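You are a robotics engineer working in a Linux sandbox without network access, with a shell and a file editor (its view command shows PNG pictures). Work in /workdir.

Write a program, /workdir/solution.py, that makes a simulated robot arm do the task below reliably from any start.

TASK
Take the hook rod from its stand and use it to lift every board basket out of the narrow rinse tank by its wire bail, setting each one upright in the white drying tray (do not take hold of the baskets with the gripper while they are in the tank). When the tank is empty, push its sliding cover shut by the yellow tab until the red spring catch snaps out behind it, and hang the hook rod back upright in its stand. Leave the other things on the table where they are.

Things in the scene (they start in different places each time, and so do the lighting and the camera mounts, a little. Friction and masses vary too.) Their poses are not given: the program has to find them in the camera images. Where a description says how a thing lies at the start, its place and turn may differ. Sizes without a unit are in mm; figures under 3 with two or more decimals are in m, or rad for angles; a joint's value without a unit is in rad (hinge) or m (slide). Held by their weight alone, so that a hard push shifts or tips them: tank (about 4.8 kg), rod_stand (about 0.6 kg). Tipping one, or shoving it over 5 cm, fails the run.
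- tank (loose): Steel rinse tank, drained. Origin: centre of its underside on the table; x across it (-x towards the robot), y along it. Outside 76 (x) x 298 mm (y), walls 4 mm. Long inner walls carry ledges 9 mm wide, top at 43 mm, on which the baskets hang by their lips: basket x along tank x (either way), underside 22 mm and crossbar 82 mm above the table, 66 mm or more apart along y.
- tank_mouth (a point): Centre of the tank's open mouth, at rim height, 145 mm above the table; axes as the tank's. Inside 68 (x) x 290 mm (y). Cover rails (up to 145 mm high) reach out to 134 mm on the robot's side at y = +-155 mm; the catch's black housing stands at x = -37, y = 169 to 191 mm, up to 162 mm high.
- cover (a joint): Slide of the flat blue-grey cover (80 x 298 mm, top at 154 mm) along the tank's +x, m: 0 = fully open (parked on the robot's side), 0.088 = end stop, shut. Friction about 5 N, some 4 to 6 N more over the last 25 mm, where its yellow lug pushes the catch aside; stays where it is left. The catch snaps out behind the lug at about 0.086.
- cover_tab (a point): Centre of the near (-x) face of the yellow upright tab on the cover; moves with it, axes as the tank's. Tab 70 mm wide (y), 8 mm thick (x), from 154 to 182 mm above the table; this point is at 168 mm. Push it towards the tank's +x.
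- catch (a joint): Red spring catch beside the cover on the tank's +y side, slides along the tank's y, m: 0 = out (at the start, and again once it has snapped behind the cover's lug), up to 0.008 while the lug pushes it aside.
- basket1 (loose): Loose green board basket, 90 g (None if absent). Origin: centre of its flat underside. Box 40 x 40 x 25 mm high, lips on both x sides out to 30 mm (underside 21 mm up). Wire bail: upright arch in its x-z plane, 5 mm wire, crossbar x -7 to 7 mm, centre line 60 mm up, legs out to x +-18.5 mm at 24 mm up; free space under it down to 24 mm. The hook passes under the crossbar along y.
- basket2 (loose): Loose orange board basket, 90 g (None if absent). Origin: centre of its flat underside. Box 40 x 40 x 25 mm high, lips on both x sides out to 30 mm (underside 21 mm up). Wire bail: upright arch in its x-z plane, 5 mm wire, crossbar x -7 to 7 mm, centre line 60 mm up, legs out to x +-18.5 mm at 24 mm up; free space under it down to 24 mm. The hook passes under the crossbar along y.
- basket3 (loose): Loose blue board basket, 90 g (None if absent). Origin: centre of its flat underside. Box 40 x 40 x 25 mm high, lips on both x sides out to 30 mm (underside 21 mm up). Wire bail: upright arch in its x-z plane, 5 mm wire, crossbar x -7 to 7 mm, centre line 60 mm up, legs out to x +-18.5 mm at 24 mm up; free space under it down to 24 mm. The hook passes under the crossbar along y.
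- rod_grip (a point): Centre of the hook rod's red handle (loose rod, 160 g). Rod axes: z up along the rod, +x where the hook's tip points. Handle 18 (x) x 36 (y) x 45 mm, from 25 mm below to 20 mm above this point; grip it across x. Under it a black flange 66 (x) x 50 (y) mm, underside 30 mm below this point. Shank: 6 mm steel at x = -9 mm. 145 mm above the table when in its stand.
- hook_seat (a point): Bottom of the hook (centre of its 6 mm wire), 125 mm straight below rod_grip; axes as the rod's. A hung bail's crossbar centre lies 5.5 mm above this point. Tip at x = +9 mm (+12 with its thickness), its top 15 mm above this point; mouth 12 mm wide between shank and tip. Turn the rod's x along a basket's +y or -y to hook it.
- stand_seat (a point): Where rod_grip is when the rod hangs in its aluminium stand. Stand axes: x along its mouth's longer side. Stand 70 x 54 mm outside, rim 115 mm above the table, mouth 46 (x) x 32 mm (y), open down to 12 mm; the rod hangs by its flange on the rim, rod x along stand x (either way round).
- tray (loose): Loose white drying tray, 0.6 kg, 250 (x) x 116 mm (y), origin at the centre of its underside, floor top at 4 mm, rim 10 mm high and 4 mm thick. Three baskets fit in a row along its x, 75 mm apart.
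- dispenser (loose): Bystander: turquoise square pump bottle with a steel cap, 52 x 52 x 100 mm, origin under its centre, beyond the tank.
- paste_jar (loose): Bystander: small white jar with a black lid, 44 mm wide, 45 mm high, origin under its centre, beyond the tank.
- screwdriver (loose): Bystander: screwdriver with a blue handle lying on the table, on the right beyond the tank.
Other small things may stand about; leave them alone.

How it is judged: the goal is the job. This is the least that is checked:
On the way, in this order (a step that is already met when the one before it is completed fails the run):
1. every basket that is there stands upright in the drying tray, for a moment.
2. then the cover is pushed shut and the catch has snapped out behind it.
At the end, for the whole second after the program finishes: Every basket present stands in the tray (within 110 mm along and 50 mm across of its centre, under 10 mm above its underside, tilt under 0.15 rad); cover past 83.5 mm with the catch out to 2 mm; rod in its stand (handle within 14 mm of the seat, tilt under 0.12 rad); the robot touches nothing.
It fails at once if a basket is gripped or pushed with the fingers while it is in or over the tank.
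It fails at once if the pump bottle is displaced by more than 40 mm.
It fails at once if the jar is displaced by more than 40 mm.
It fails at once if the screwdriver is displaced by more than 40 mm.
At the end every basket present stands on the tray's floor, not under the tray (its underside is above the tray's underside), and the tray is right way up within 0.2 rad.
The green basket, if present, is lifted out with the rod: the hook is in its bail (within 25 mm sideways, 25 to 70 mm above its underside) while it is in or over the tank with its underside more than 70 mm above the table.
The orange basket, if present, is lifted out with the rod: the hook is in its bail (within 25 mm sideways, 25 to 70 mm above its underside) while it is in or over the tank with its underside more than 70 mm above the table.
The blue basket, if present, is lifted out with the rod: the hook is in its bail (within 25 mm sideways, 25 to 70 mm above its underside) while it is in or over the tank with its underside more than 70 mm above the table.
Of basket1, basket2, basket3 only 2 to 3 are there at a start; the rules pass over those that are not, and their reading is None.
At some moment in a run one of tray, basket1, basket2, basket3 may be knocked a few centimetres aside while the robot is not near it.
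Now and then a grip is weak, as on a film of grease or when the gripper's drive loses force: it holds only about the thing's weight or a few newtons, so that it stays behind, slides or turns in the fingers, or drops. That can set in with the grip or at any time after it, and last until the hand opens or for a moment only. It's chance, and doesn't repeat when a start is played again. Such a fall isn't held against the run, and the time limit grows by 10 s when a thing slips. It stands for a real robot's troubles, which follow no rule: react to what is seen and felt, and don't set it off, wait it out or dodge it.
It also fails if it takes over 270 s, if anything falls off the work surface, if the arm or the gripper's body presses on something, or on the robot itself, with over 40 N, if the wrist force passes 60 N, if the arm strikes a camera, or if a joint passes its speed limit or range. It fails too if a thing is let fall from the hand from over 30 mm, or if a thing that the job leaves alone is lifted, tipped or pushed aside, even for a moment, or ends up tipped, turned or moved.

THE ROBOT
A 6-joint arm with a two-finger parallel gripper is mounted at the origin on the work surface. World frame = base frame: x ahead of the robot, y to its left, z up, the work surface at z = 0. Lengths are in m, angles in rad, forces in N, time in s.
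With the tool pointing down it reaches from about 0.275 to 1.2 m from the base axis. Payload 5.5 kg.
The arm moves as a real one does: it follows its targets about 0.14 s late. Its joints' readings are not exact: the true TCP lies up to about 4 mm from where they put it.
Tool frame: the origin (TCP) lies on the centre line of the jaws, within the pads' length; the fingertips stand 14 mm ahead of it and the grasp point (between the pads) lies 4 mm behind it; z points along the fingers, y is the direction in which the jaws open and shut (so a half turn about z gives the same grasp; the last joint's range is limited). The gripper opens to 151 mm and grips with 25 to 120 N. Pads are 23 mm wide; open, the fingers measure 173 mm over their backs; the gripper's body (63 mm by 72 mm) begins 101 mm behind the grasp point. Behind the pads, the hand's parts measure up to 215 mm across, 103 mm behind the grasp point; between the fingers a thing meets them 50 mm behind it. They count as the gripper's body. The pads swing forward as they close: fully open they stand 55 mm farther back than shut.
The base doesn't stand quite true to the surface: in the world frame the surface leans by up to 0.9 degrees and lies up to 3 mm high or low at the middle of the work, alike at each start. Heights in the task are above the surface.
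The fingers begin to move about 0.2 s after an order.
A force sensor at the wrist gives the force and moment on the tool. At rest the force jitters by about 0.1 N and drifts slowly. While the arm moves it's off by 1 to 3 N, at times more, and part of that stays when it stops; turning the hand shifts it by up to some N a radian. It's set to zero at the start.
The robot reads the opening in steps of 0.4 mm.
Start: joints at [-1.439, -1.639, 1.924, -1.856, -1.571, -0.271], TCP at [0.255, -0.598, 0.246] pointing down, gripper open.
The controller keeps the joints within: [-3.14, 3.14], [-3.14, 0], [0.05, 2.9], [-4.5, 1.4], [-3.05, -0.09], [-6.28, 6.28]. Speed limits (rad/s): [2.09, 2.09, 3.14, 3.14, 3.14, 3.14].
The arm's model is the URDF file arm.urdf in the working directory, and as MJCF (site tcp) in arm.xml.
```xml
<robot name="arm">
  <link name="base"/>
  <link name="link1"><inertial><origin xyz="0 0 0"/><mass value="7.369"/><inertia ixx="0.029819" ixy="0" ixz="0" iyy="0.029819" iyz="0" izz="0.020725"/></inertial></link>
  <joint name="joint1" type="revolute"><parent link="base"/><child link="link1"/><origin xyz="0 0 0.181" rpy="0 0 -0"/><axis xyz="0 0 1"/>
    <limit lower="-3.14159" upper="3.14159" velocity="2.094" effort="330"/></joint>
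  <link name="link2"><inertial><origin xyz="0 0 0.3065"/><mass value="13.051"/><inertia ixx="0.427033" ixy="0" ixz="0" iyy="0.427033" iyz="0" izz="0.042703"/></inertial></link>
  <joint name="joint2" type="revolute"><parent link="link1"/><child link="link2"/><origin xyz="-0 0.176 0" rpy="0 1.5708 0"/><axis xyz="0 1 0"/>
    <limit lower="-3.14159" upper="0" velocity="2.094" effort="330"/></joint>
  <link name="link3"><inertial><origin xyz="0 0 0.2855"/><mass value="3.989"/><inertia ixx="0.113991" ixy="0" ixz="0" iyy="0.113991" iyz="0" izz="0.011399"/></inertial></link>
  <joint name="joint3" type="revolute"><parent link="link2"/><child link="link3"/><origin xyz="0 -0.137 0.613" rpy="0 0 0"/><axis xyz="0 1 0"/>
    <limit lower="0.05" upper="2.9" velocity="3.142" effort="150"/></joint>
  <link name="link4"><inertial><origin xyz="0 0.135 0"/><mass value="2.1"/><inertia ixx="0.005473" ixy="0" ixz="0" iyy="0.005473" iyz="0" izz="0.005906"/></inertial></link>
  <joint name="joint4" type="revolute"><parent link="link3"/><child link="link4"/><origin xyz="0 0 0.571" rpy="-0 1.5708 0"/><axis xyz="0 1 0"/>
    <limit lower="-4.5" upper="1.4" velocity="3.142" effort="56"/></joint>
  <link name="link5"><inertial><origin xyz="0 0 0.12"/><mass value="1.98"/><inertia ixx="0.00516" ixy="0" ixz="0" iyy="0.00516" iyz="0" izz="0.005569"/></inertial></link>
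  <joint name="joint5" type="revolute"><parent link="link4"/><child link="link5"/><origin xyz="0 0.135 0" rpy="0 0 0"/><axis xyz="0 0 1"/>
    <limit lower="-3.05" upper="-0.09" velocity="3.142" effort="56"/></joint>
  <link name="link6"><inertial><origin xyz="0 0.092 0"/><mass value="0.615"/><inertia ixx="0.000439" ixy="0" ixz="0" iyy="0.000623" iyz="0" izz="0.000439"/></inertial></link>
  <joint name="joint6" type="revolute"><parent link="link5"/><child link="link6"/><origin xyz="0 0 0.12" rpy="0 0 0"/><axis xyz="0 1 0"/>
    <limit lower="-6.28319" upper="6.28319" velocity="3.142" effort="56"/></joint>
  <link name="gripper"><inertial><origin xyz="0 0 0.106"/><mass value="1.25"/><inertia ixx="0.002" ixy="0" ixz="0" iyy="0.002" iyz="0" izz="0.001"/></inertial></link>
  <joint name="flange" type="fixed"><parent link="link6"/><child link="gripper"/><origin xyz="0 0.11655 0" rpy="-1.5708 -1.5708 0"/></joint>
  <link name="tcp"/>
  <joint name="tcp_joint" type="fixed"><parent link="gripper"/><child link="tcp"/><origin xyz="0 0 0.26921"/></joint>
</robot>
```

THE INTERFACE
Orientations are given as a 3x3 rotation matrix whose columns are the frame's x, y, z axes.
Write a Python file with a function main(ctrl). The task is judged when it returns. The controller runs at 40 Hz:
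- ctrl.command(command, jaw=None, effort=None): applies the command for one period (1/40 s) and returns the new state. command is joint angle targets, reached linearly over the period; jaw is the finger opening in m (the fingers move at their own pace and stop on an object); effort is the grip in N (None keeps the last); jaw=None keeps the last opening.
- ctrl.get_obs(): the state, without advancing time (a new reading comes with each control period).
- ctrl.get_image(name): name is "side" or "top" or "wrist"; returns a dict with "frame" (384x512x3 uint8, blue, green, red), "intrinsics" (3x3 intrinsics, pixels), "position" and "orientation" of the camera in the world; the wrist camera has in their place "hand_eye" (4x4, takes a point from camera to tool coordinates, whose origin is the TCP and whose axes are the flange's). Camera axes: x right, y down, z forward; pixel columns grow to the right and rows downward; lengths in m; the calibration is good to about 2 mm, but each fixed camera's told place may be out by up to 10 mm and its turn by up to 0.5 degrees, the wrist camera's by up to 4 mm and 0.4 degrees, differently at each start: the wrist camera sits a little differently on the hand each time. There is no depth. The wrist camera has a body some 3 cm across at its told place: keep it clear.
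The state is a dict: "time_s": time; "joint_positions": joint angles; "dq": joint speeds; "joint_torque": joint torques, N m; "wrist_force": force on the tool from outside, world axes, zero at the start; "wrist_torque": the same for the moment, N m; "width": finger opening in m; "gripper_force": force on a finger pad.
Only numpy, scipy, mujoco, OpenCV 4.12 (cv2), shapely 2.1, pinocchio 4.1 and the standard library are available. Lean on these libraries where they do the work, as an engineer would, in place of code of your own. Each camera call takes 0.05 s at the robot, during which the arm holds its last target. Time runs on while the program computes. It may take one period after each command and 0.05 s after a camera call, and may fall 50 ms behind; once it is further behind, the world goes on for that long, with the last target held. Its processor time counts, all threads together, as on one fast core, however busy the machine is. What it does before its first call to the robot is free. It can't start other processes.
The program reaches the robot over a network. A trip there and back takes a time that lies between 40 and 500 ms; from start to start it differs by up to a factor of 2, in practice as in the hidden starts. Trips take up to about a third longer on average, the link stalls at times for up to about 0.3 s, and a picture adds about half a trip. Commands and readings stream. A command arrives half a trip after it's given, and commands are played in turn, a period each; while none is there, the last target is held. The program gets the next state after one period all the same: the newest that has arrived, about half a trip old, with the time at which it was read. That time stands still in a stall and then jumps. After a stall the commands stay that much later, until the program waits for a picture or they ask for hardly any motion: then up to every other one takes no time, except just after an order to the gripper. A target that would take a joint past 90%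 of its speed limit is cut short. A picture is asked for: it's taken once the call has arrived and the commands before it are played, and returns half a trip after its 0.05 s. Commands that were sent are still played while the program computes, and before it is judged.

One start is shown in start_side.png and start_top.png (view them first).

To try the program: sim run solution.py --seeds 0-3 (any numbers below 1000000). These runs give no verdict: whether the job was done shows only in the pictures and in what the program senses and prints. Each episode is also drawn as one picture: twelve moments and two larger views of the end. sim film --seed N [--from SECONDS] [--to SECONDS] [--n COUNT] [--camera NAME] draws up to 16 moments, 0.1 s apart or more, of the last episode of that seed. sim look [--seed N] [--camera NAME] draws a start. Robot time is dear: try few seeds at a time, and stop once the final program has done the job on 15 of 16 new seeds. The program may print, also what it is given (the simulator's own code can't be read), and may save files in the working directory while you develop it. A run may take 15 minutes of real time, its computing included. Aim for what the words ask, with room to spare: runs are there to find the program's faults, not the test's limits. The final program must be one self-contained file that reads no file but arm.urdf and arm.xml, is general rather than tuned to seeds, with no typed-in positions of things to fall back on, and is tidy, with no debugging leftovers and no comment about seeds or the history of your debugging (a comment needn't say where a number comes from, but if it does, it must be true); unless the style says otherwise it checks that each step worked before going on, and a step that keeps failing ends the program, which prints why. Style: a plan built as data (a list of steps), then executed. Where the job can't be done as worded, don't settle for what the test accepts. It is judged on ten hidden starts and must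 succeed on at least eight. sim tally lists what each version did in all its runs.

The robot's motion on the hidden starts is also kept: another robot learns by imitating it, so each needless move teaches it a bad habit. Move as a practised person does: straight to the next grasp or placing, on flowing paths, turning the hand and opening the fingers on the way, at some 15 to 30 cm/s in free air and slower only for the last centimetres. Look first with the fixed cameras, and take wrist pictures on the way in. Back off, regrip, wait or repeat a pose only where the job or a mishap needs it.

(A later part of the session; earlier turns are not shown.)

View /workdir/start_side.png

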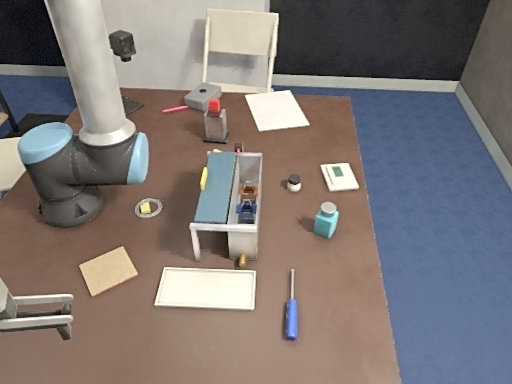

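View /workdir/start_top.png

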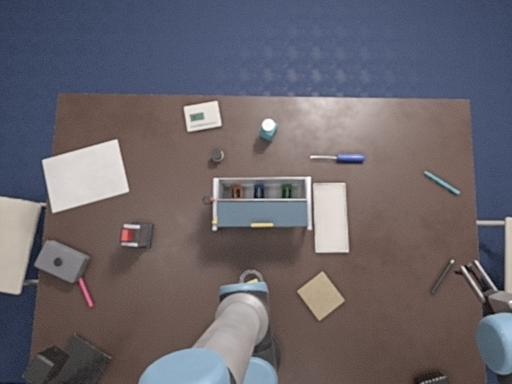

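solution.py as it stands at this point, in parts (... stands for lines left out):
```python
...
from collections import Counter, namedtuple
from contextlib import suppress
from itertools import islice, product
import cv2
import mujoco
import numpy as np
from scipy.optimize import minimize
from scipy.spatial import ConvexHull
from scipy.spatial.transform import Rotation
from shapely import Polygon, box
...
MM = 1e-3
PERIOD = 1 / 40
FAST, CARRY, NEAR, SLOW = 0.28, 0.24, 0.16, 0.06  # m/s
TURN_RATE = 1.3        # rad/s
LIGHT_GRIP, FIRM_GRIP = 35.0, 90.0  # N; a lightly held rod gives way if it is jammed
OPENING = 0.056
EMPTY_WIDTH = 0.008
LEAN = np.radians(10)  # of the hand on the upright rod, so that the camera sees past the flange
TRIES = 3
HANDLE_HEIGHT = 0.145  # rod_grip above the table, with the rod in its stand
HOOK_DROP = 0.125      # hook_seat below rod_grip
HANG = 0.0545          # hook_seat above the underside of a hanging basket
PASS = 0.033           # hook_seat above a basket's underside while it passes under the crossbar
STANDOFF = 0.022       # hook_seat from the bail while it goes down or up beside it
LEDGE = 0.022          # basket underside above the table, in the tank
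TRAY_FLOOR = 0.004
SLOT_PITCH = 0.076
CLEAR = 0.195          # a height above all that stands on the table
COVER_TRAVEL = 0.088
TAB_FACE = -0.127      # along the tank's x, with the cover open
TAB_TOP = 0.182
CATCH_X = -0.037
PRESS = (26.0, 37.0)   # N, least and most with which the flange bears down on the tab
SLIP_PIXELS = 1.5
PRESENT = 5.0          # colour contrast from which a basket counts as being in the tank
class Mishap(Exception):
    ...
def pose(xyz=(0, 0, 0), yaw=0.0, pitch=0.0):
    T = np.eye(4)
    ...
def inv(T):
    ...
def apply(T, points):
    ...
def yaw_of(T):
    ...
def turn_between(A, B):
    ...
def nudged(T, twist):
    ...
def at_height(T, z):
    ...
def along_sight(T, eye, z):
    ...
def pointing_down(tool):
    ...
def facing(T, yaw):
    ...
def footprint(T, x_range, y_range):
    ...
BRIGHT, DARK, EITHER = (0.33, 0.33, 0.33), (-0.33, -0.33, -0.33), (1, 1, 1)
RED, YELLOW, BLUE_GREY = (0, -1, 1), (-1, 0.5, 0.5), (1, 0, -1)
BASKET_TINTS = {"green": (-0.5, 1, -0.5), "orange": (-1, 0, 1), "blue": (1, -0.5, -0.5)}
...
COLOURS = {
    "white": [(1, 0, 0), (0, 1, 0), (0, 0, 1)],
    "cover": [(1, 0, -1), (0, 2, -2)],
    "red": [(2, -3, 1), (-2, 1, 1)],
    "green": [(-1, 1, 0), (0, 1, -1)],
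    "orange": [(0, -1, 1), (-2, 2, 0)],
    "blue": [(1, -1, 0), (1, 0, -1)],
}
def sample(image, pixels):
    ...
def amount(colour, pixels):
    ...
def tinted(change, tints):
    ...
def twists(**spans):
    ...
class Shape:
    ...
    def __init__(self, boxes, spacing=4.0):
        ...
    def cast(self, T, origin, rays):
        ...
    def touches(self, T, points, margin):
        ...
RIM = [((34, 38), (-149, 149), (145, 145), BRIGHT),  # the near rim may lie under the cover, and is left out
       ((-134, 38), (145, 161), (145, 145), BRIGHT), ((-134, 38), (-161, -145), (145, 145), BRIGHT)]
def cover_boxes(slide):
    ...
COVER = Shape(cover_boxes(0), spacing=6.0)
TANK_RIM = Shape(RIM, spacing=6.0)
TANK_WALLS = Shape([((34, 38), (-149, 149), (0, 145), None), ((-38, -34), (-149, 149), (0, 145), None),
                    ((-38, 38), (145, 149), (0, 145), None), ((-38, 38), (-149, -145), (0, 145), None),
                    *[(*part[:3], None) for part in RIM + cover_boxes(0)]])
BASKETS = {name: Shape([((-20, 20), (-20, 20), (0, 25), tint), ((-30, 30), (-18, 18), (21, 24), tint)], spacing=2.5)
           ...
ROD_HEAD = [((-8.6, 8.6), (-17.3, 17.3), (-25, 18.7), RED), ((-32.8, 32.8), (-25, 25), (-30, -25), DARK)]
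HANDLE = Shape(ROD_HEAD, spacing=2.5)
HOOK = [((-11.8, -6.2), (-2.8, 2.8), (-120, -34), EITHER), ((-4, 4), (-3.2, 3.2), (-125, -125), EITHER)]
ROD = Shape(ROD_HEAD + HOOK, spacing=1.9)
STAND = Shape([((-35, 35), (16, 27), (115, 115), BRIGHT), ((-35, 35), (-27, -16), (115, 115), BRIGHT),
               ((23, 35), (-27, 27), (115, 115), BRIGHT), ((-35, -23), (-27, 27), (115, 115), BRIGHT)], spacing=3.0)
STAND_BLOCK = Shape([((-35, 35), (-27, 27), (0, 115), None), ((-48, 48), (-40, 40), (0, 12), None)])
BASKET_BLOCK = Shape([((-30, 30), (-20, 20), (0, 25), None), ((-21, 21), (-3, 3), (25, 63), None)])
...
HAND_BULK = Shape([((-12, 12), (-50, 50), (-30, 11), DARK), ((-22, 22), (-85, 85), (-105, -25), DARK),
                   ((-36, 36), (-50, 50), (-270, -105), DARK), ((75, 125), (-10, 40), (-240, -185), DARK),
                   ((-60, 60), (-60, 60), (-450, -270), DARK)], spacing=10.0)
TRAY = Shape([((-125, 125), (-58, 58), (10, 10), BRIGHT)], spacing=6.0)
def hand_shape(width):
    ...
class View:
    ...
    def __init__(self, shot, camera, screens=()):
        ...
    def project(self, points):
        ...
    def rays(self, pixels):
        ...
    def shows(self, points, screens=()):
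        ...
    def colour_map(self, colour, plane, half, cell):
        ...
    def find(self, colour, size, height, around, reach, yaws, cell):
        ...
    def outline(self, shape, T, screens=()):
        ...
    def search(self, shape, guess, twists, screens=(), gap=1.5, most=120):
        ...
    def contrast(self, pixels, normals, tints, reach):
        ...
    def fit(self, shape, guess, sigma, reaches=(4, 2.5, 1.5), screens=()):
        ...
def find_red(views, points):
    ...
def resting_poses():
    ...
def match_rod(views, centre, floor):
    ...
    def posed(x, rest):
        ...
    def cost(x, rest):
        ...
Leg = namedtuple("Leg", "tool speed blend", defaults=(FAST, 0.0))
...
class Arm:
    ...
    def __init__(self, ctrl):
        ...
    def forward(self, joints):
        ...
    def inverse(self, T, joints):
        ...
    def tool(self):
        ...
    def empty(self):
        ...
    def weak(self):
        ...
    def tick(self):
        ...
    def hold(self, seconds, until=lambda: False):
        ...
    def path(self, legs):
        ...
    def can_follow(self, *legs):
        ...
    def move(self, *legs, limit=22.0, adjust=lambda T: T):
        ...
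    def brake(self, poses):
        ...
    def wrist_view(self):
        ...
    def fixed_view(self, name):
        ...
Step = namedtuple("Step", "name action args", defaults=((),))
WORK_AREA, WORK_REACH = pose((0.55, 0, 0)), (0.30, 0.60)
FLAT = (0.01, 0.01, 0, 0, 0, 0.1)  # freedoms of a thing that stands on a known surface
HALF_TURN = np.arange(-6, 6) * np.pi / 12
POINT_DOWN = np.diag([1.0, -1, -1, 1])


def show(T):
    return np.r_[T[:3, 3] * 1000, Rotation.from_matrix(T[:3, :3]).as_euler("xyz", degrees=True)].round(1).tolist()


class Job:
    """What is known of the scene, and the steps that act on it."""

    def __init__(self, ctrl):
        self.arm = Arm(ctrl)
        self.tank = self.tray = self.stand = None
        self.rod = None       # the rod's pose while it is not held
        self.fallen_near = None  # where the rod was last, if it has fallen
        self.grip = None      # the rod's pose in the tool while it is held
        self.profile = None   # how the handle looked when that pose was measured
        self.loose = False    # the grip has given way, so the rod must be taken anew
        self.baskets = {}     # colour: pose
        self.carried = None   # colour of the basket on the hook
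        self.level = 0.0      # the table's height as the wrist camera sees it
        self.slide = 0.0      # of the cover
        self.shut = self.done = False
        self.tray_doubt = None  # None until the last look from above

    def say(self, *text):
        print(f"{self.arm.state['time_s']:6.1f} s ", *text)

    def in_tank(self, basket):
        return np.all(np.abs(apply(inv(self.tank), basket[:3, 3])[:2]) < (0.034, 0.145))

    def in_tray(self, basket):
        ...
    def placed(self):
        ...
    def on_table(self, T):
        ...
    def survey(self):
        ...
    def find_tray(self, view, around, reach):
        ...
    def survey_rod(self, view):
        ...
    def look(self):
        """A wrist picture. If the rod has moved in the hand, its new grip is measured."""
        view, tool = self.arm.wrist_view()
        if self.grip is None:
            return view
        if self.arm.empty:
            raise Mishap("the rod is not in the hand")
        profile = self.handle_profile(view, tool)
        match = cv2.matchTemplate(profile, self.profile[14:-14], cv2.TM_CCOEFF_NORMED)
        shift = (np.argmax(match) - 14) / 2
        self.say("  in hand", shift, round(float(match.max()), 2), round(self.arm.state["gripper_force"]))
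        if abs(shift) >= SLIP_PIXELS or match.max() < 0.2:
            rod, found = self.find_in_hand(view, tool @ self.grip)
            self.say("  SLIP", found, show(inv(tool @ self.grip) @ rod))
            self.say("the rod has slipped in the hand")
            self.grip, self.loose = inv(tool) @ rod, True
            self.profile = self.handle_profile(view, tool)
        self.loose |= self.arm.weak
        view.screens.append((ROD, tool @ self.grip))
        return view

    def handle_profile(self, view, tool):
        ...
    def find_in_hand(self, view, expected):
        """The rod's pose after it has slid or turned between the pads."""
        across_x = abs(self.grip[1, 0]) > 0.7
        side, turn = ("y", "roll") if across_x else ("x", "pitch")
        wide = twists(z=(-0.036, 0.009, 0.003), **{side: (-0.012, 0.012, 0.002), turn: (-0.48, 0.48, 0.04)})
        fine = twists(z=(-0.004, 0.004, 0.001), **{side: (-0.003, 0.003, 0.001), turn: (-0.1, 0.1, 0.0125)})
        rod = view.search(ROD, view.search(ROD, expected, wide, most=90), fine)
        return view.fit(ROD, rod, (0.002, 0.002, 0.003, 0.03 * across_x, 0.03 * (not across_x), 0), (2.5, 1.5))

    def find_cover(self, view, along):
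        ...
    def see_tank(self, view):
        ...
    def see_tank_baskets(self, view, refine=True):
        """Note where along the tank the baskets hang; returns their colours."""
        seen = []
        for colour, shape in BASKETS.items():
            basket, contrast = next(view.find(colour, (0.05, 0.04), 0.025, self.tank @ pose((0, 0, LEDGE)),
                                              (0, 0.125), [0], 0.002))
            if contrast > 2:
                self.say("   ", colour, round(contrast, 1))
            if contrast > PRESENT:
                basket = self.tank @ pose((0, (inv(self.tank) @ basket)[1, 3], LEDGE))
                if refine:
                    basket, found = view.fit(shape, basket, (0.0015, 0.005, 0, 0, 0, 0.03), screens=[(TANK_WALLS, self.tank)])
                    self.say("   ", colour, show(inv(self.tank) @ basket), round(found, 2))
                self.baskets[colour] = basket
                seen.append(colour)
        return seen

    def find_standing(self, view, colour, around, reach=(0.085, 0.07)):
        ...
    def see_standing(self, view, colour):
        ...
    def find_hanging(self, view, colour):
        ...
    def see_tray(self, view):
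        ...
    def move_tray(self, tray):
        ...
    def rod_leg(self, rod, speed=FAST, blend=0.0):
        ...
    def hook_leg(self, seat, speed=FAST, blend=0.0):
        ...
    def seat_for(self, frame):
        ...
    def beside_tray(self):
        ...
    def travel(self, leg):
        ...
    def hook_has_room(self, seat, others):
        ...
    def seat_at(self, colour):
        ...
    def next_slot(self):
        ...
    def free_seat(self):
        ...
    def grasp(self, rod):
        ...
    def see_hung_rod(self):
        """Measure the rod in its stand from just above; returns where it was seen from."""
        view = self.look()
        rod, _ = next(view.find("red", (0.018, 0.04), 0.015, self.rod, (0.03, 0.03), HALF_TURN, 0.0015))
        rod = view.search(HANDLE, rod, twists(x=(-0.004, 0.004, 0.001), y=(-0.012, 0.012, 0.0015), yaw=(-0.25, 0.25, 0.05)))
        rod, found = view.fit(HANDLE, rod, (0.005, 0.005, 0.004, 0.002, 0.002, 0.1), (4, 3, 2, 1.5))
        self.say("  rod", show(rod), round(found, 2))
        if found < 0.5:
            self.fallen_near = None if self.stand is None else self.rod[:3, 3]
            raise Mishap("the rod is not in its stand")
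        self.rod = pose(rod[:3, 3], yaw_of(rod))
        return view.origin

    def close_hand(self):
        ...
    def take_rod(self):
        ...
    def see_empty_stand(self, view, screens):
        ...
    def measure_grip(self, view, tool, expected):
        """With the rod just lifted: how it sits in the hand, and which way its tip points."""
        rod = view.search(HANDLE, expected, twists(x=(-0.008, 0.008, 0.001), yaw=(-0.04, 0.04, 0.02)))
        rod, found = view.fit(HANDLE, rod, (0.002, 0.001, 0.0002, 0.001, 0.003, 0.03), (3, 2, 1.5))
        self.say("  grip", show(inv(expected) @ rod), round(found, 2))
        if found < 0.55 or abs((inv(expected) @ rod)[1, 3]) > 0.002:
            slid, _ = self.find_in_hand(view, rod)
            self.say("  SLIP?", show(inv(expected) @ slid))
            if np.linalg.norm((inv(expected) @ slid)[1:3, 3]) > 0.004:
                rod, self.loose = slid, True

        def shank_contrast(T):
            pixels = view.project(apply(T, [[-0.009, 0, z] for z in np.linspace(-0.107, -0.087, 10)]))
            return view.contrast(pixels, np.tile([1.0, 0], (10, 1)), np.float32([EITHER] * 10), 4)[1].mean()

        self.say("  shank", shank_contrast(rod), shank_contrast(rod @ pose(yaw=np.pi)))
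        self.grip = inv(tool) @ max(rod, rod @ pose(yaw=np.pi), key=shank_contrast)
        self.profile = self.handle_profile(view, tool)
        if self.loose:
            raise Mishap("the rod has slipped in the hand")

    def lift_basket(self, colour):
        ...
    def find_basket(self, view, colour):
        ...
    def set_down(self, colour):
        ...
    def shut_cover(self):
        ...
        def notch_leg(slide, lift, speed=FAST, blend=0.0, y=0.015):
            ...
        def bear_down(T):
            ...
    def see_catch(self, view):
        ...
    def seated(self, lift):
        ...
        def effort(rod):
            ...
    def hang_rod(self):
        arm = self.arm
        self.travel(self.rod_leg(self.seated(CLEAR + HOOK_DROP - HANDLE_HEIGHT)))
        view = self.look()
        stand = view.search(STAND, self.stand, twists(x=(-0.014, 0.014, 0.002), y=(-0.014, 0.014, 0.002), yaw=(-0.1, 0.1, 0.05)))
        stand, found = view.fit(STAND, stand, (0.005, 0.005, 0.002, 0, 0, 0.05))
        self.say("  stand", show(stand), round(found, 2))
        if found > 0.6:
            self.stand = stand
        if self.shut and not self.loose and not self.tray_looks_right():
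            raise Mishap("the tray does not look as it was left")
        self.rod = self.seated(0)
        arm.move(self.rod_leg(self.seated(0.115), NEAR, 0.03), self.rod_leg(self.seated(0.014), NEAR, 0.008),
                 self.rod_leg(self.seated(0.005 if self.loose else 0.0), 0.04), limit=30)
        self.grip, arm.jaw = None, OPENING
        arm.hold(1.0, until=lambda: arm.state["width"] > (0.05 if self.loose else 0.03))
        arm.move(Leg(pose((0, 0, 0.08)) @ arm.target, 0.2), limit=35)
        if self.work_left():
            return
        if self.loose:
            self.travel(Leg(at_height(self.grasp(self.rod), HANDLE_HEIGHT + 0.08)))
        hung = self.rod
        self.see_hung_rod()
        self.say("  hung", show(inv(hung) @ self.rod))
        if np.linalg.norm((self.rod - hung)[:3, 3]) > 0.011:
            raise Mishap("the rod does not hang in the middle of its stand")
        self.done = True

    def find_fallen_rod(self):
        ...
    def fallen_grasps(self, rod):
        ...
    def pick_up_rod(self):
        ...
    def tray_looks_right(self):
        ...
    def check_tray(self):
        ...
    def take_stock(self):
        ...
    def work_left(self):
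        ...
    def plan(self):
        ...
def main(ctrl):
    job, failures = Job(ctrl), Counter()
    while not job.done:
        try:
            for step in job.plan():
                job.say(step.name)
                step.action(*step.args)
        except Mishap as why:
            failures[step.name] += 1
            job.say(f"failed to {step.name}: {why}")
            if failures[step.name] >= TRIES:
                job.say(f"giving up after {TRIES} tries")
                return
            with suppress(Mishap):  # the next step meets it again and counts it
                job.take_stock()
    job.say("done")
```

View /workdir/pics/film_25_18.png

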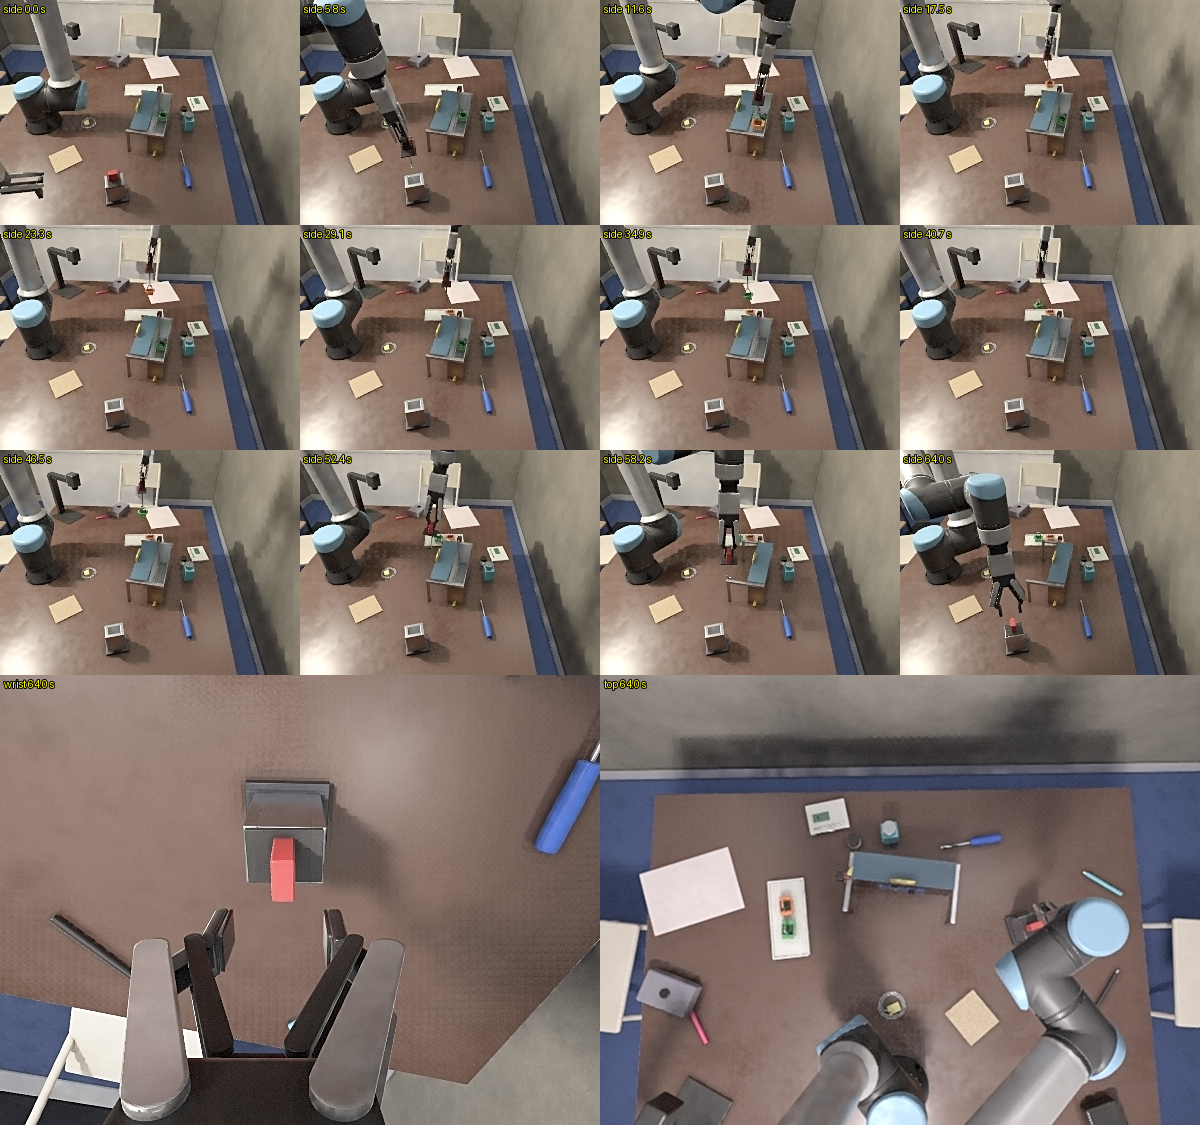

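```bash
cd /workdir && cp solution.py dev/debug_solution.py && python - <<'E'
import re
s=open('solution.py').read()
def rep(a,b):
    global s
    assert s.count(a)==1,(s.count(a),a)
    s=s.replace(a,b)
rep('''def show(T):
    return np.r_[T[:3, 3] * 1000, Rotation.from_matrix(T[:3, :3]).as_euler("xyz", degrees=True)].round(1).tolist()


''','')
rep('''            if contrast > 2:
                self.say("   ", colour, round(contrast, 1))
''','')
s=re.sub(r'^ *self\.say\("(  |tank", show).*\n','',s,flags=re.M)
rep("rod, found = self.find_in_hand(view, tool @ self.grip)","rod = self.find_in_hand(view, tool @ self.grip)")
rep("slid, _ = self.find_in_hand(view, rod)","slid = self.find_in_hand(view, rod)")
rep("0.03 * (not across_x), 0), (2.5, 1.5))\n","0.03 * (not across_x), 0), (2.5, 1.5))[0]\n")
rep("basket, found = view.fit(shape, basket, (0.0015","basket, _ = view.fit(shape, basket, (0.0015")
rep('''        if np.linalg.norm((self.rod - hung)[:3, 3]) > 0.011:
            raise Mishap("the rod does not hang in the middle of its stand")
        self.done = True
''','''        offset = np.linalg.norm((self.rod - hung)[:3, 3])
        if offset > 0.011:
            raise Mishap("the rod does not hang in the middle of its stand")
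        self.say(f"done: {', '.join(self.placed())} in the tray, cover latched at {self.slide / MM:.1f} mm, "
                 f"rod {offset / MM:.1f} mm from its seat")
        self.done = True
''')
rep('''                job.take_stock()
    job.say("done")''','''                job.take_stock()''')
rep('''    def say(self, *text):
        print(f"{self.arm.state['time_s']:6.1f} s ", *text)''','''    def say(self, text):
        print(f"{self.arm.state['time_s']:6.1f} s  {text}")''')
rep('''        self.rod = None       # the rod's pose while it is not held
        self.fallen_near = None  # where the rod was last, if it has fallen
        self.grip = None      # the rod's pose in the tool while it is held
        self.profile = None   # how the handle looked when that pose was measured
        self.loose = False    # the grip has given way, so the rod must be taken anew
        self.baskets = {}     # colour: pose
        self.carried = None   # colour of the basket on the hook
        self.level = 0.0      # the table's height as the wrist camera sees it
        self.slide = 0.0      # of the cover
        self.shut = self.done = False
        self.tray_doubt = None  # None until the last look from above
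''','''        self.rod = None          # the rod's pose while it is not held
        self.fallen_near = None  # where the rod was last, if it has fallen
        self.grip = None         # the rod's pose in the tool while it is held
        self.profile = None      # how the handle looked when that pose was measured
        self.loose = False       # the grip has given way, so the rod must be taken anew
        self.baskets = {}        # colour: pose
        self.carried = None      # colour of the basket on the hook
        self.level = 0.0         # the table's height as the wrist camera sees it
        self.slide = 0.0         # of the cover
        self.tray_doubt = None   # whether the tray needs a close look; None until that is known
        self.shut = self.done = False
''')
rep('''            self.fallen_near = None if self.stand is None else self.rod[:3, 3]
''','''            if self.stand is not None:
                self.fallen_near = self.rod[:3, 3]
''')
open('solution.py','w').write(s)
E
grep -n "say(\|show(" solution.py; python -m pyflakes solution.py 2>&1 | head; python -c "import ast;ast.parse(open('solution.py').read())"; awk 'length>125' solution.py | wc -l; wc -l solution.py; grep -n "#" solution.py
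```

```bash
cd /workdir && sim run solution.py --seeds 100-103 2>&1 | tee dev/f100.txt
```

```text
589:    def say(self, text):
655:            self.say("the rod has slipped in the hand")
1056:        self.say(f"done: {', '.join(self.placed())} in the tray, cover latched at {self.slide / MM:.1f} mm, "
1214:                job.say(step.name)
1218:            job.say(f"failed to {step.name}: {why}")
1220:                job.say(f"giving up after {TRIES} tries")
5
1223 solution.py
23:FAST, CARRY, NEAR, SLOW = 0.28, 0.24, 0.16, 0.06  # m/s
24:TURN_RATE = 1.3        # rad/s
25:LIGHT_GRIP, FIRM_GRIP = 35.0, 90.0  # N; a lightly held rod gives way if it is jammed
28:LEAN = np.radians(10)  # of the hand on the upright rod, so that the camera sees past the flange
31:HANDLE_HEIGHT = 0.145  # rod_grip above the table, with the rod in its stand
32:HOOK_DROP = 0.125      # hook_seat below rod_grip
33:HANG = 0.0545          # hook_seat above the underside of a hanging basket
34:PASS = 0.033           # hook_seat above a basket's underside while it passes under the crossbar
35:STANDOFF = 0.022       # hook_seat from the bail while it goes down or up beside it
36:LEDGE = 0.022          # basket underside above the table, in the tank
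39:CLEAR = 0.195          # a height above all that stands on the table
41:TAB_FACE = -0.127      # along the tank's x, with the cover open
44:PRESS = (26.0, 37.0)   # N, least and most with which the flange bears down on the tab
46:PRESENT = 5.0          # colour contrast from which a basket counts as being in the tank
53:# ---------------------------------------------------------------------------- poses
113:# ---------------------------------------------------------------------------- vision
115:# A tint is a set of blue, green, red weights along which a part stands out at its outline.
120:# How much a pixel shows of a colour: the least of these weighted sums.
197:RIM = [((34, 38), (-149, 149), (145, 145), BRIGHT),  # the near rim may lie under the cover, and is left out
213:# The handle's outline looks a little smaller than its stated size.
222:# The open hand, its camera and the wrist, in tool axes; the tint only serves to put points on their edges.
272:        if colour == "green":  # the boards in the other baskets are green too
275:        if colour in BASKETS:  # they may hang in deep shade
431:# ---------------------------------------------------------------------------- motion
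493:            if abs(wrist - turn[2]) > 4.5 and abs(turn[2]) > 1:  # unwind the last joint
497:            ramp = np.clip(leg.speed / 0.53, 0.1, 0.45)  # the longest is one swing of a hanging basket
527:        limit = max(limit, min(55.0, np.linalg.norm(self.state["wrist_force"]) + 8))  # it may start under load
562:# ---------------------------------------------------------------------------- the job
566:FLAT = (0.01, 0.01, 0, 0, 0, 0.1)  # freedoms of a thing that stands on a known surface
577:        self.rod = None          # the rod's pose while it is not held
578:        self.fallen_near = None  # where the rod was last, if it has fallen
579:        self.grip = None         # the rod's pose in the tool while it is held
580:        self.profile = None      # how the handle looked when that pose was measured
581:        self.loose = False       # the grip has given way, so the rod must be taken anew
582:        self.baskets = {}        # colour: pose
583:        self.carried = None      # colour of the basket on the hook
584:        self.level = 0.0         # the table's height as the wrist camera sees it
585:        self.slide = 0.0         # of the cover
586:        self.tray_doubt = None   # whether the tray needs a close look; None until that is known
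606:    # ---- looking
762:    # ---- moving
800:        frame = facing(pose(apply(basket, (0, 0, 0.06)) - (0, 0, 0.06), yaw_of(basket)), 0.0)  # upright under its crossbar
822:    # ---- steps
866:        self.rod = along_sight(self.rod, eye, self.level + HANDLE_HEIGHT)  # the stand's rim gives the better depth
917:        past = 0.0005 if self.in_tank(seat) else 0.004  # a basket that may stand askew is felt for with the shank
971:        tilt = np.arctan2(0.023 + 0.009 * tip_ahead, 0.08)  # keeps the hook off the tank's wall
1169:        if self.profile is None and not arm.empty:  # it gave way while still in the stand
1222:            with suppress(Mishap):  # the next step meets it again and counts it
```

```text
seed 100: ran (52.33 s, 0.73 s of it while the program computed)
  peaks (forces smoothed over 0.04 s; joint_speed as a share of its limit): {'wrist_N': 31.76, 'joint_speed': 0.47}
  printed:
       0.0 s  survey the table
       0.0 s  take the rod
       5.2 s  lift the blue basket
      12.3 s  set down the blue basket
      16.7 s  lift the orange basket
      23.4 s  set down the orange basket
      27.6 s  lift the green basket
      33.6 s  set down the green basket
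      38.0 s  shut the cover
      45.2 s  hang up the rod
      51.0 s  done: green, orange, blue in the tray, cover latched at 87.0 mm, rod 3.7 mm from its seat
seed 101: ran (54.37 s, 0.7 s of it while the program computed)
  peaks (forces smoothed over 0.04 s; joint_speed as a share of its limit): {'wrist_N': 45.96, 'joint_speed': 0.35}
  printed:
       0.0 s  survey the table
       0.0 s  take the rod
       7.4 s  lift the green basket
      15.2 s  set down the green basket
      19.4 s  lift the orange basket
      26.0 s  set down the orange basket
      30.2 s  failed to set down the orange basket: a basket does not stand clear of the tray's rim
      30.6 s  lift the orange basket
      36.5 s  set down the orange basket
      40.6 s  shut the cover
      47.5 s  hang up the rod
      53.0 s  done: green, orange in the tray, cover latched at 86.5 mm, rod 2.1 mm from its seat
seed 102: ran (65.65 s, 0.78 s of it while the program computed)
  peaks (forces smoothed over 0.04 s; joint_speed as a share of its limit): {'wrist_N': 40.48, 'joint_speed': 0.53}
  printed:
       0.0 s  survey the table
       0.0 s  take the rod
       7.7 s  lift the blue basket
       8.6 s  failed to lift the blue basket: the grip has given way
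       8.9 s  the rod has slipped in the hand
       8.9 s  hang up the rod for a new grip
      13.9 s  take the rod
      17.8 s  lift the blue basket
      25.3 s  set down the blue basket
      29.5 s  lift the green basket
      36.9 s  set down the green basket
      41.2 s  lift the orange basket
      48.0 s  set down the orange basket
      52.3 s  shut the cover
      59.2 s  hang up the rod
      64.3 s  done: green, orange, blue in the tray, cover latched at 87.0 mm, rod 1.2 mm from its seat
seed 103: ran (58.68 s, 0.81 s of it while the program computed)
  peaks (forces smoothed over 0.04 s; joint_speed as a share of its limit): {'wrist_N': 38.26, 'joint_speed': 0.46}
  printed:
       0.0 s  survey the table
       0.0 s  take the rod
       5.2 s  lift the blue basket
      12.7 s  set down the blue basket
      16.9 s  lift the orange basket
      23.5 s  set down the orange basket
      27.6 s  lift the green basket
      33.6 s  set down the green basket
      38.0 s  shut the cover
      45.2 s  hang up the rod
      47.8 s  failed to hang up the rod: the tray does not look as it was left
      48.2 s  check the tray
      51.2 s  hang up the rod
      57.4 s  done: green, orange, blue in the tray, cover latched at 87.5 mm, rod 2.2 mm from its seat
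seed 100 drawn, picture: /workdir/pics/film_29_100.png
seed 101 drawn, picture: /workdir/pics/film_29_101.png
seed 102 drawn, picture: /workdir/pics/film_29_102.png
seed 103 drawn, picture: /workdir/pics/film_29_103.png
4 run
```

View /workdir/pics/film_29_101.png

View /workdir/pics/film_29_103.png

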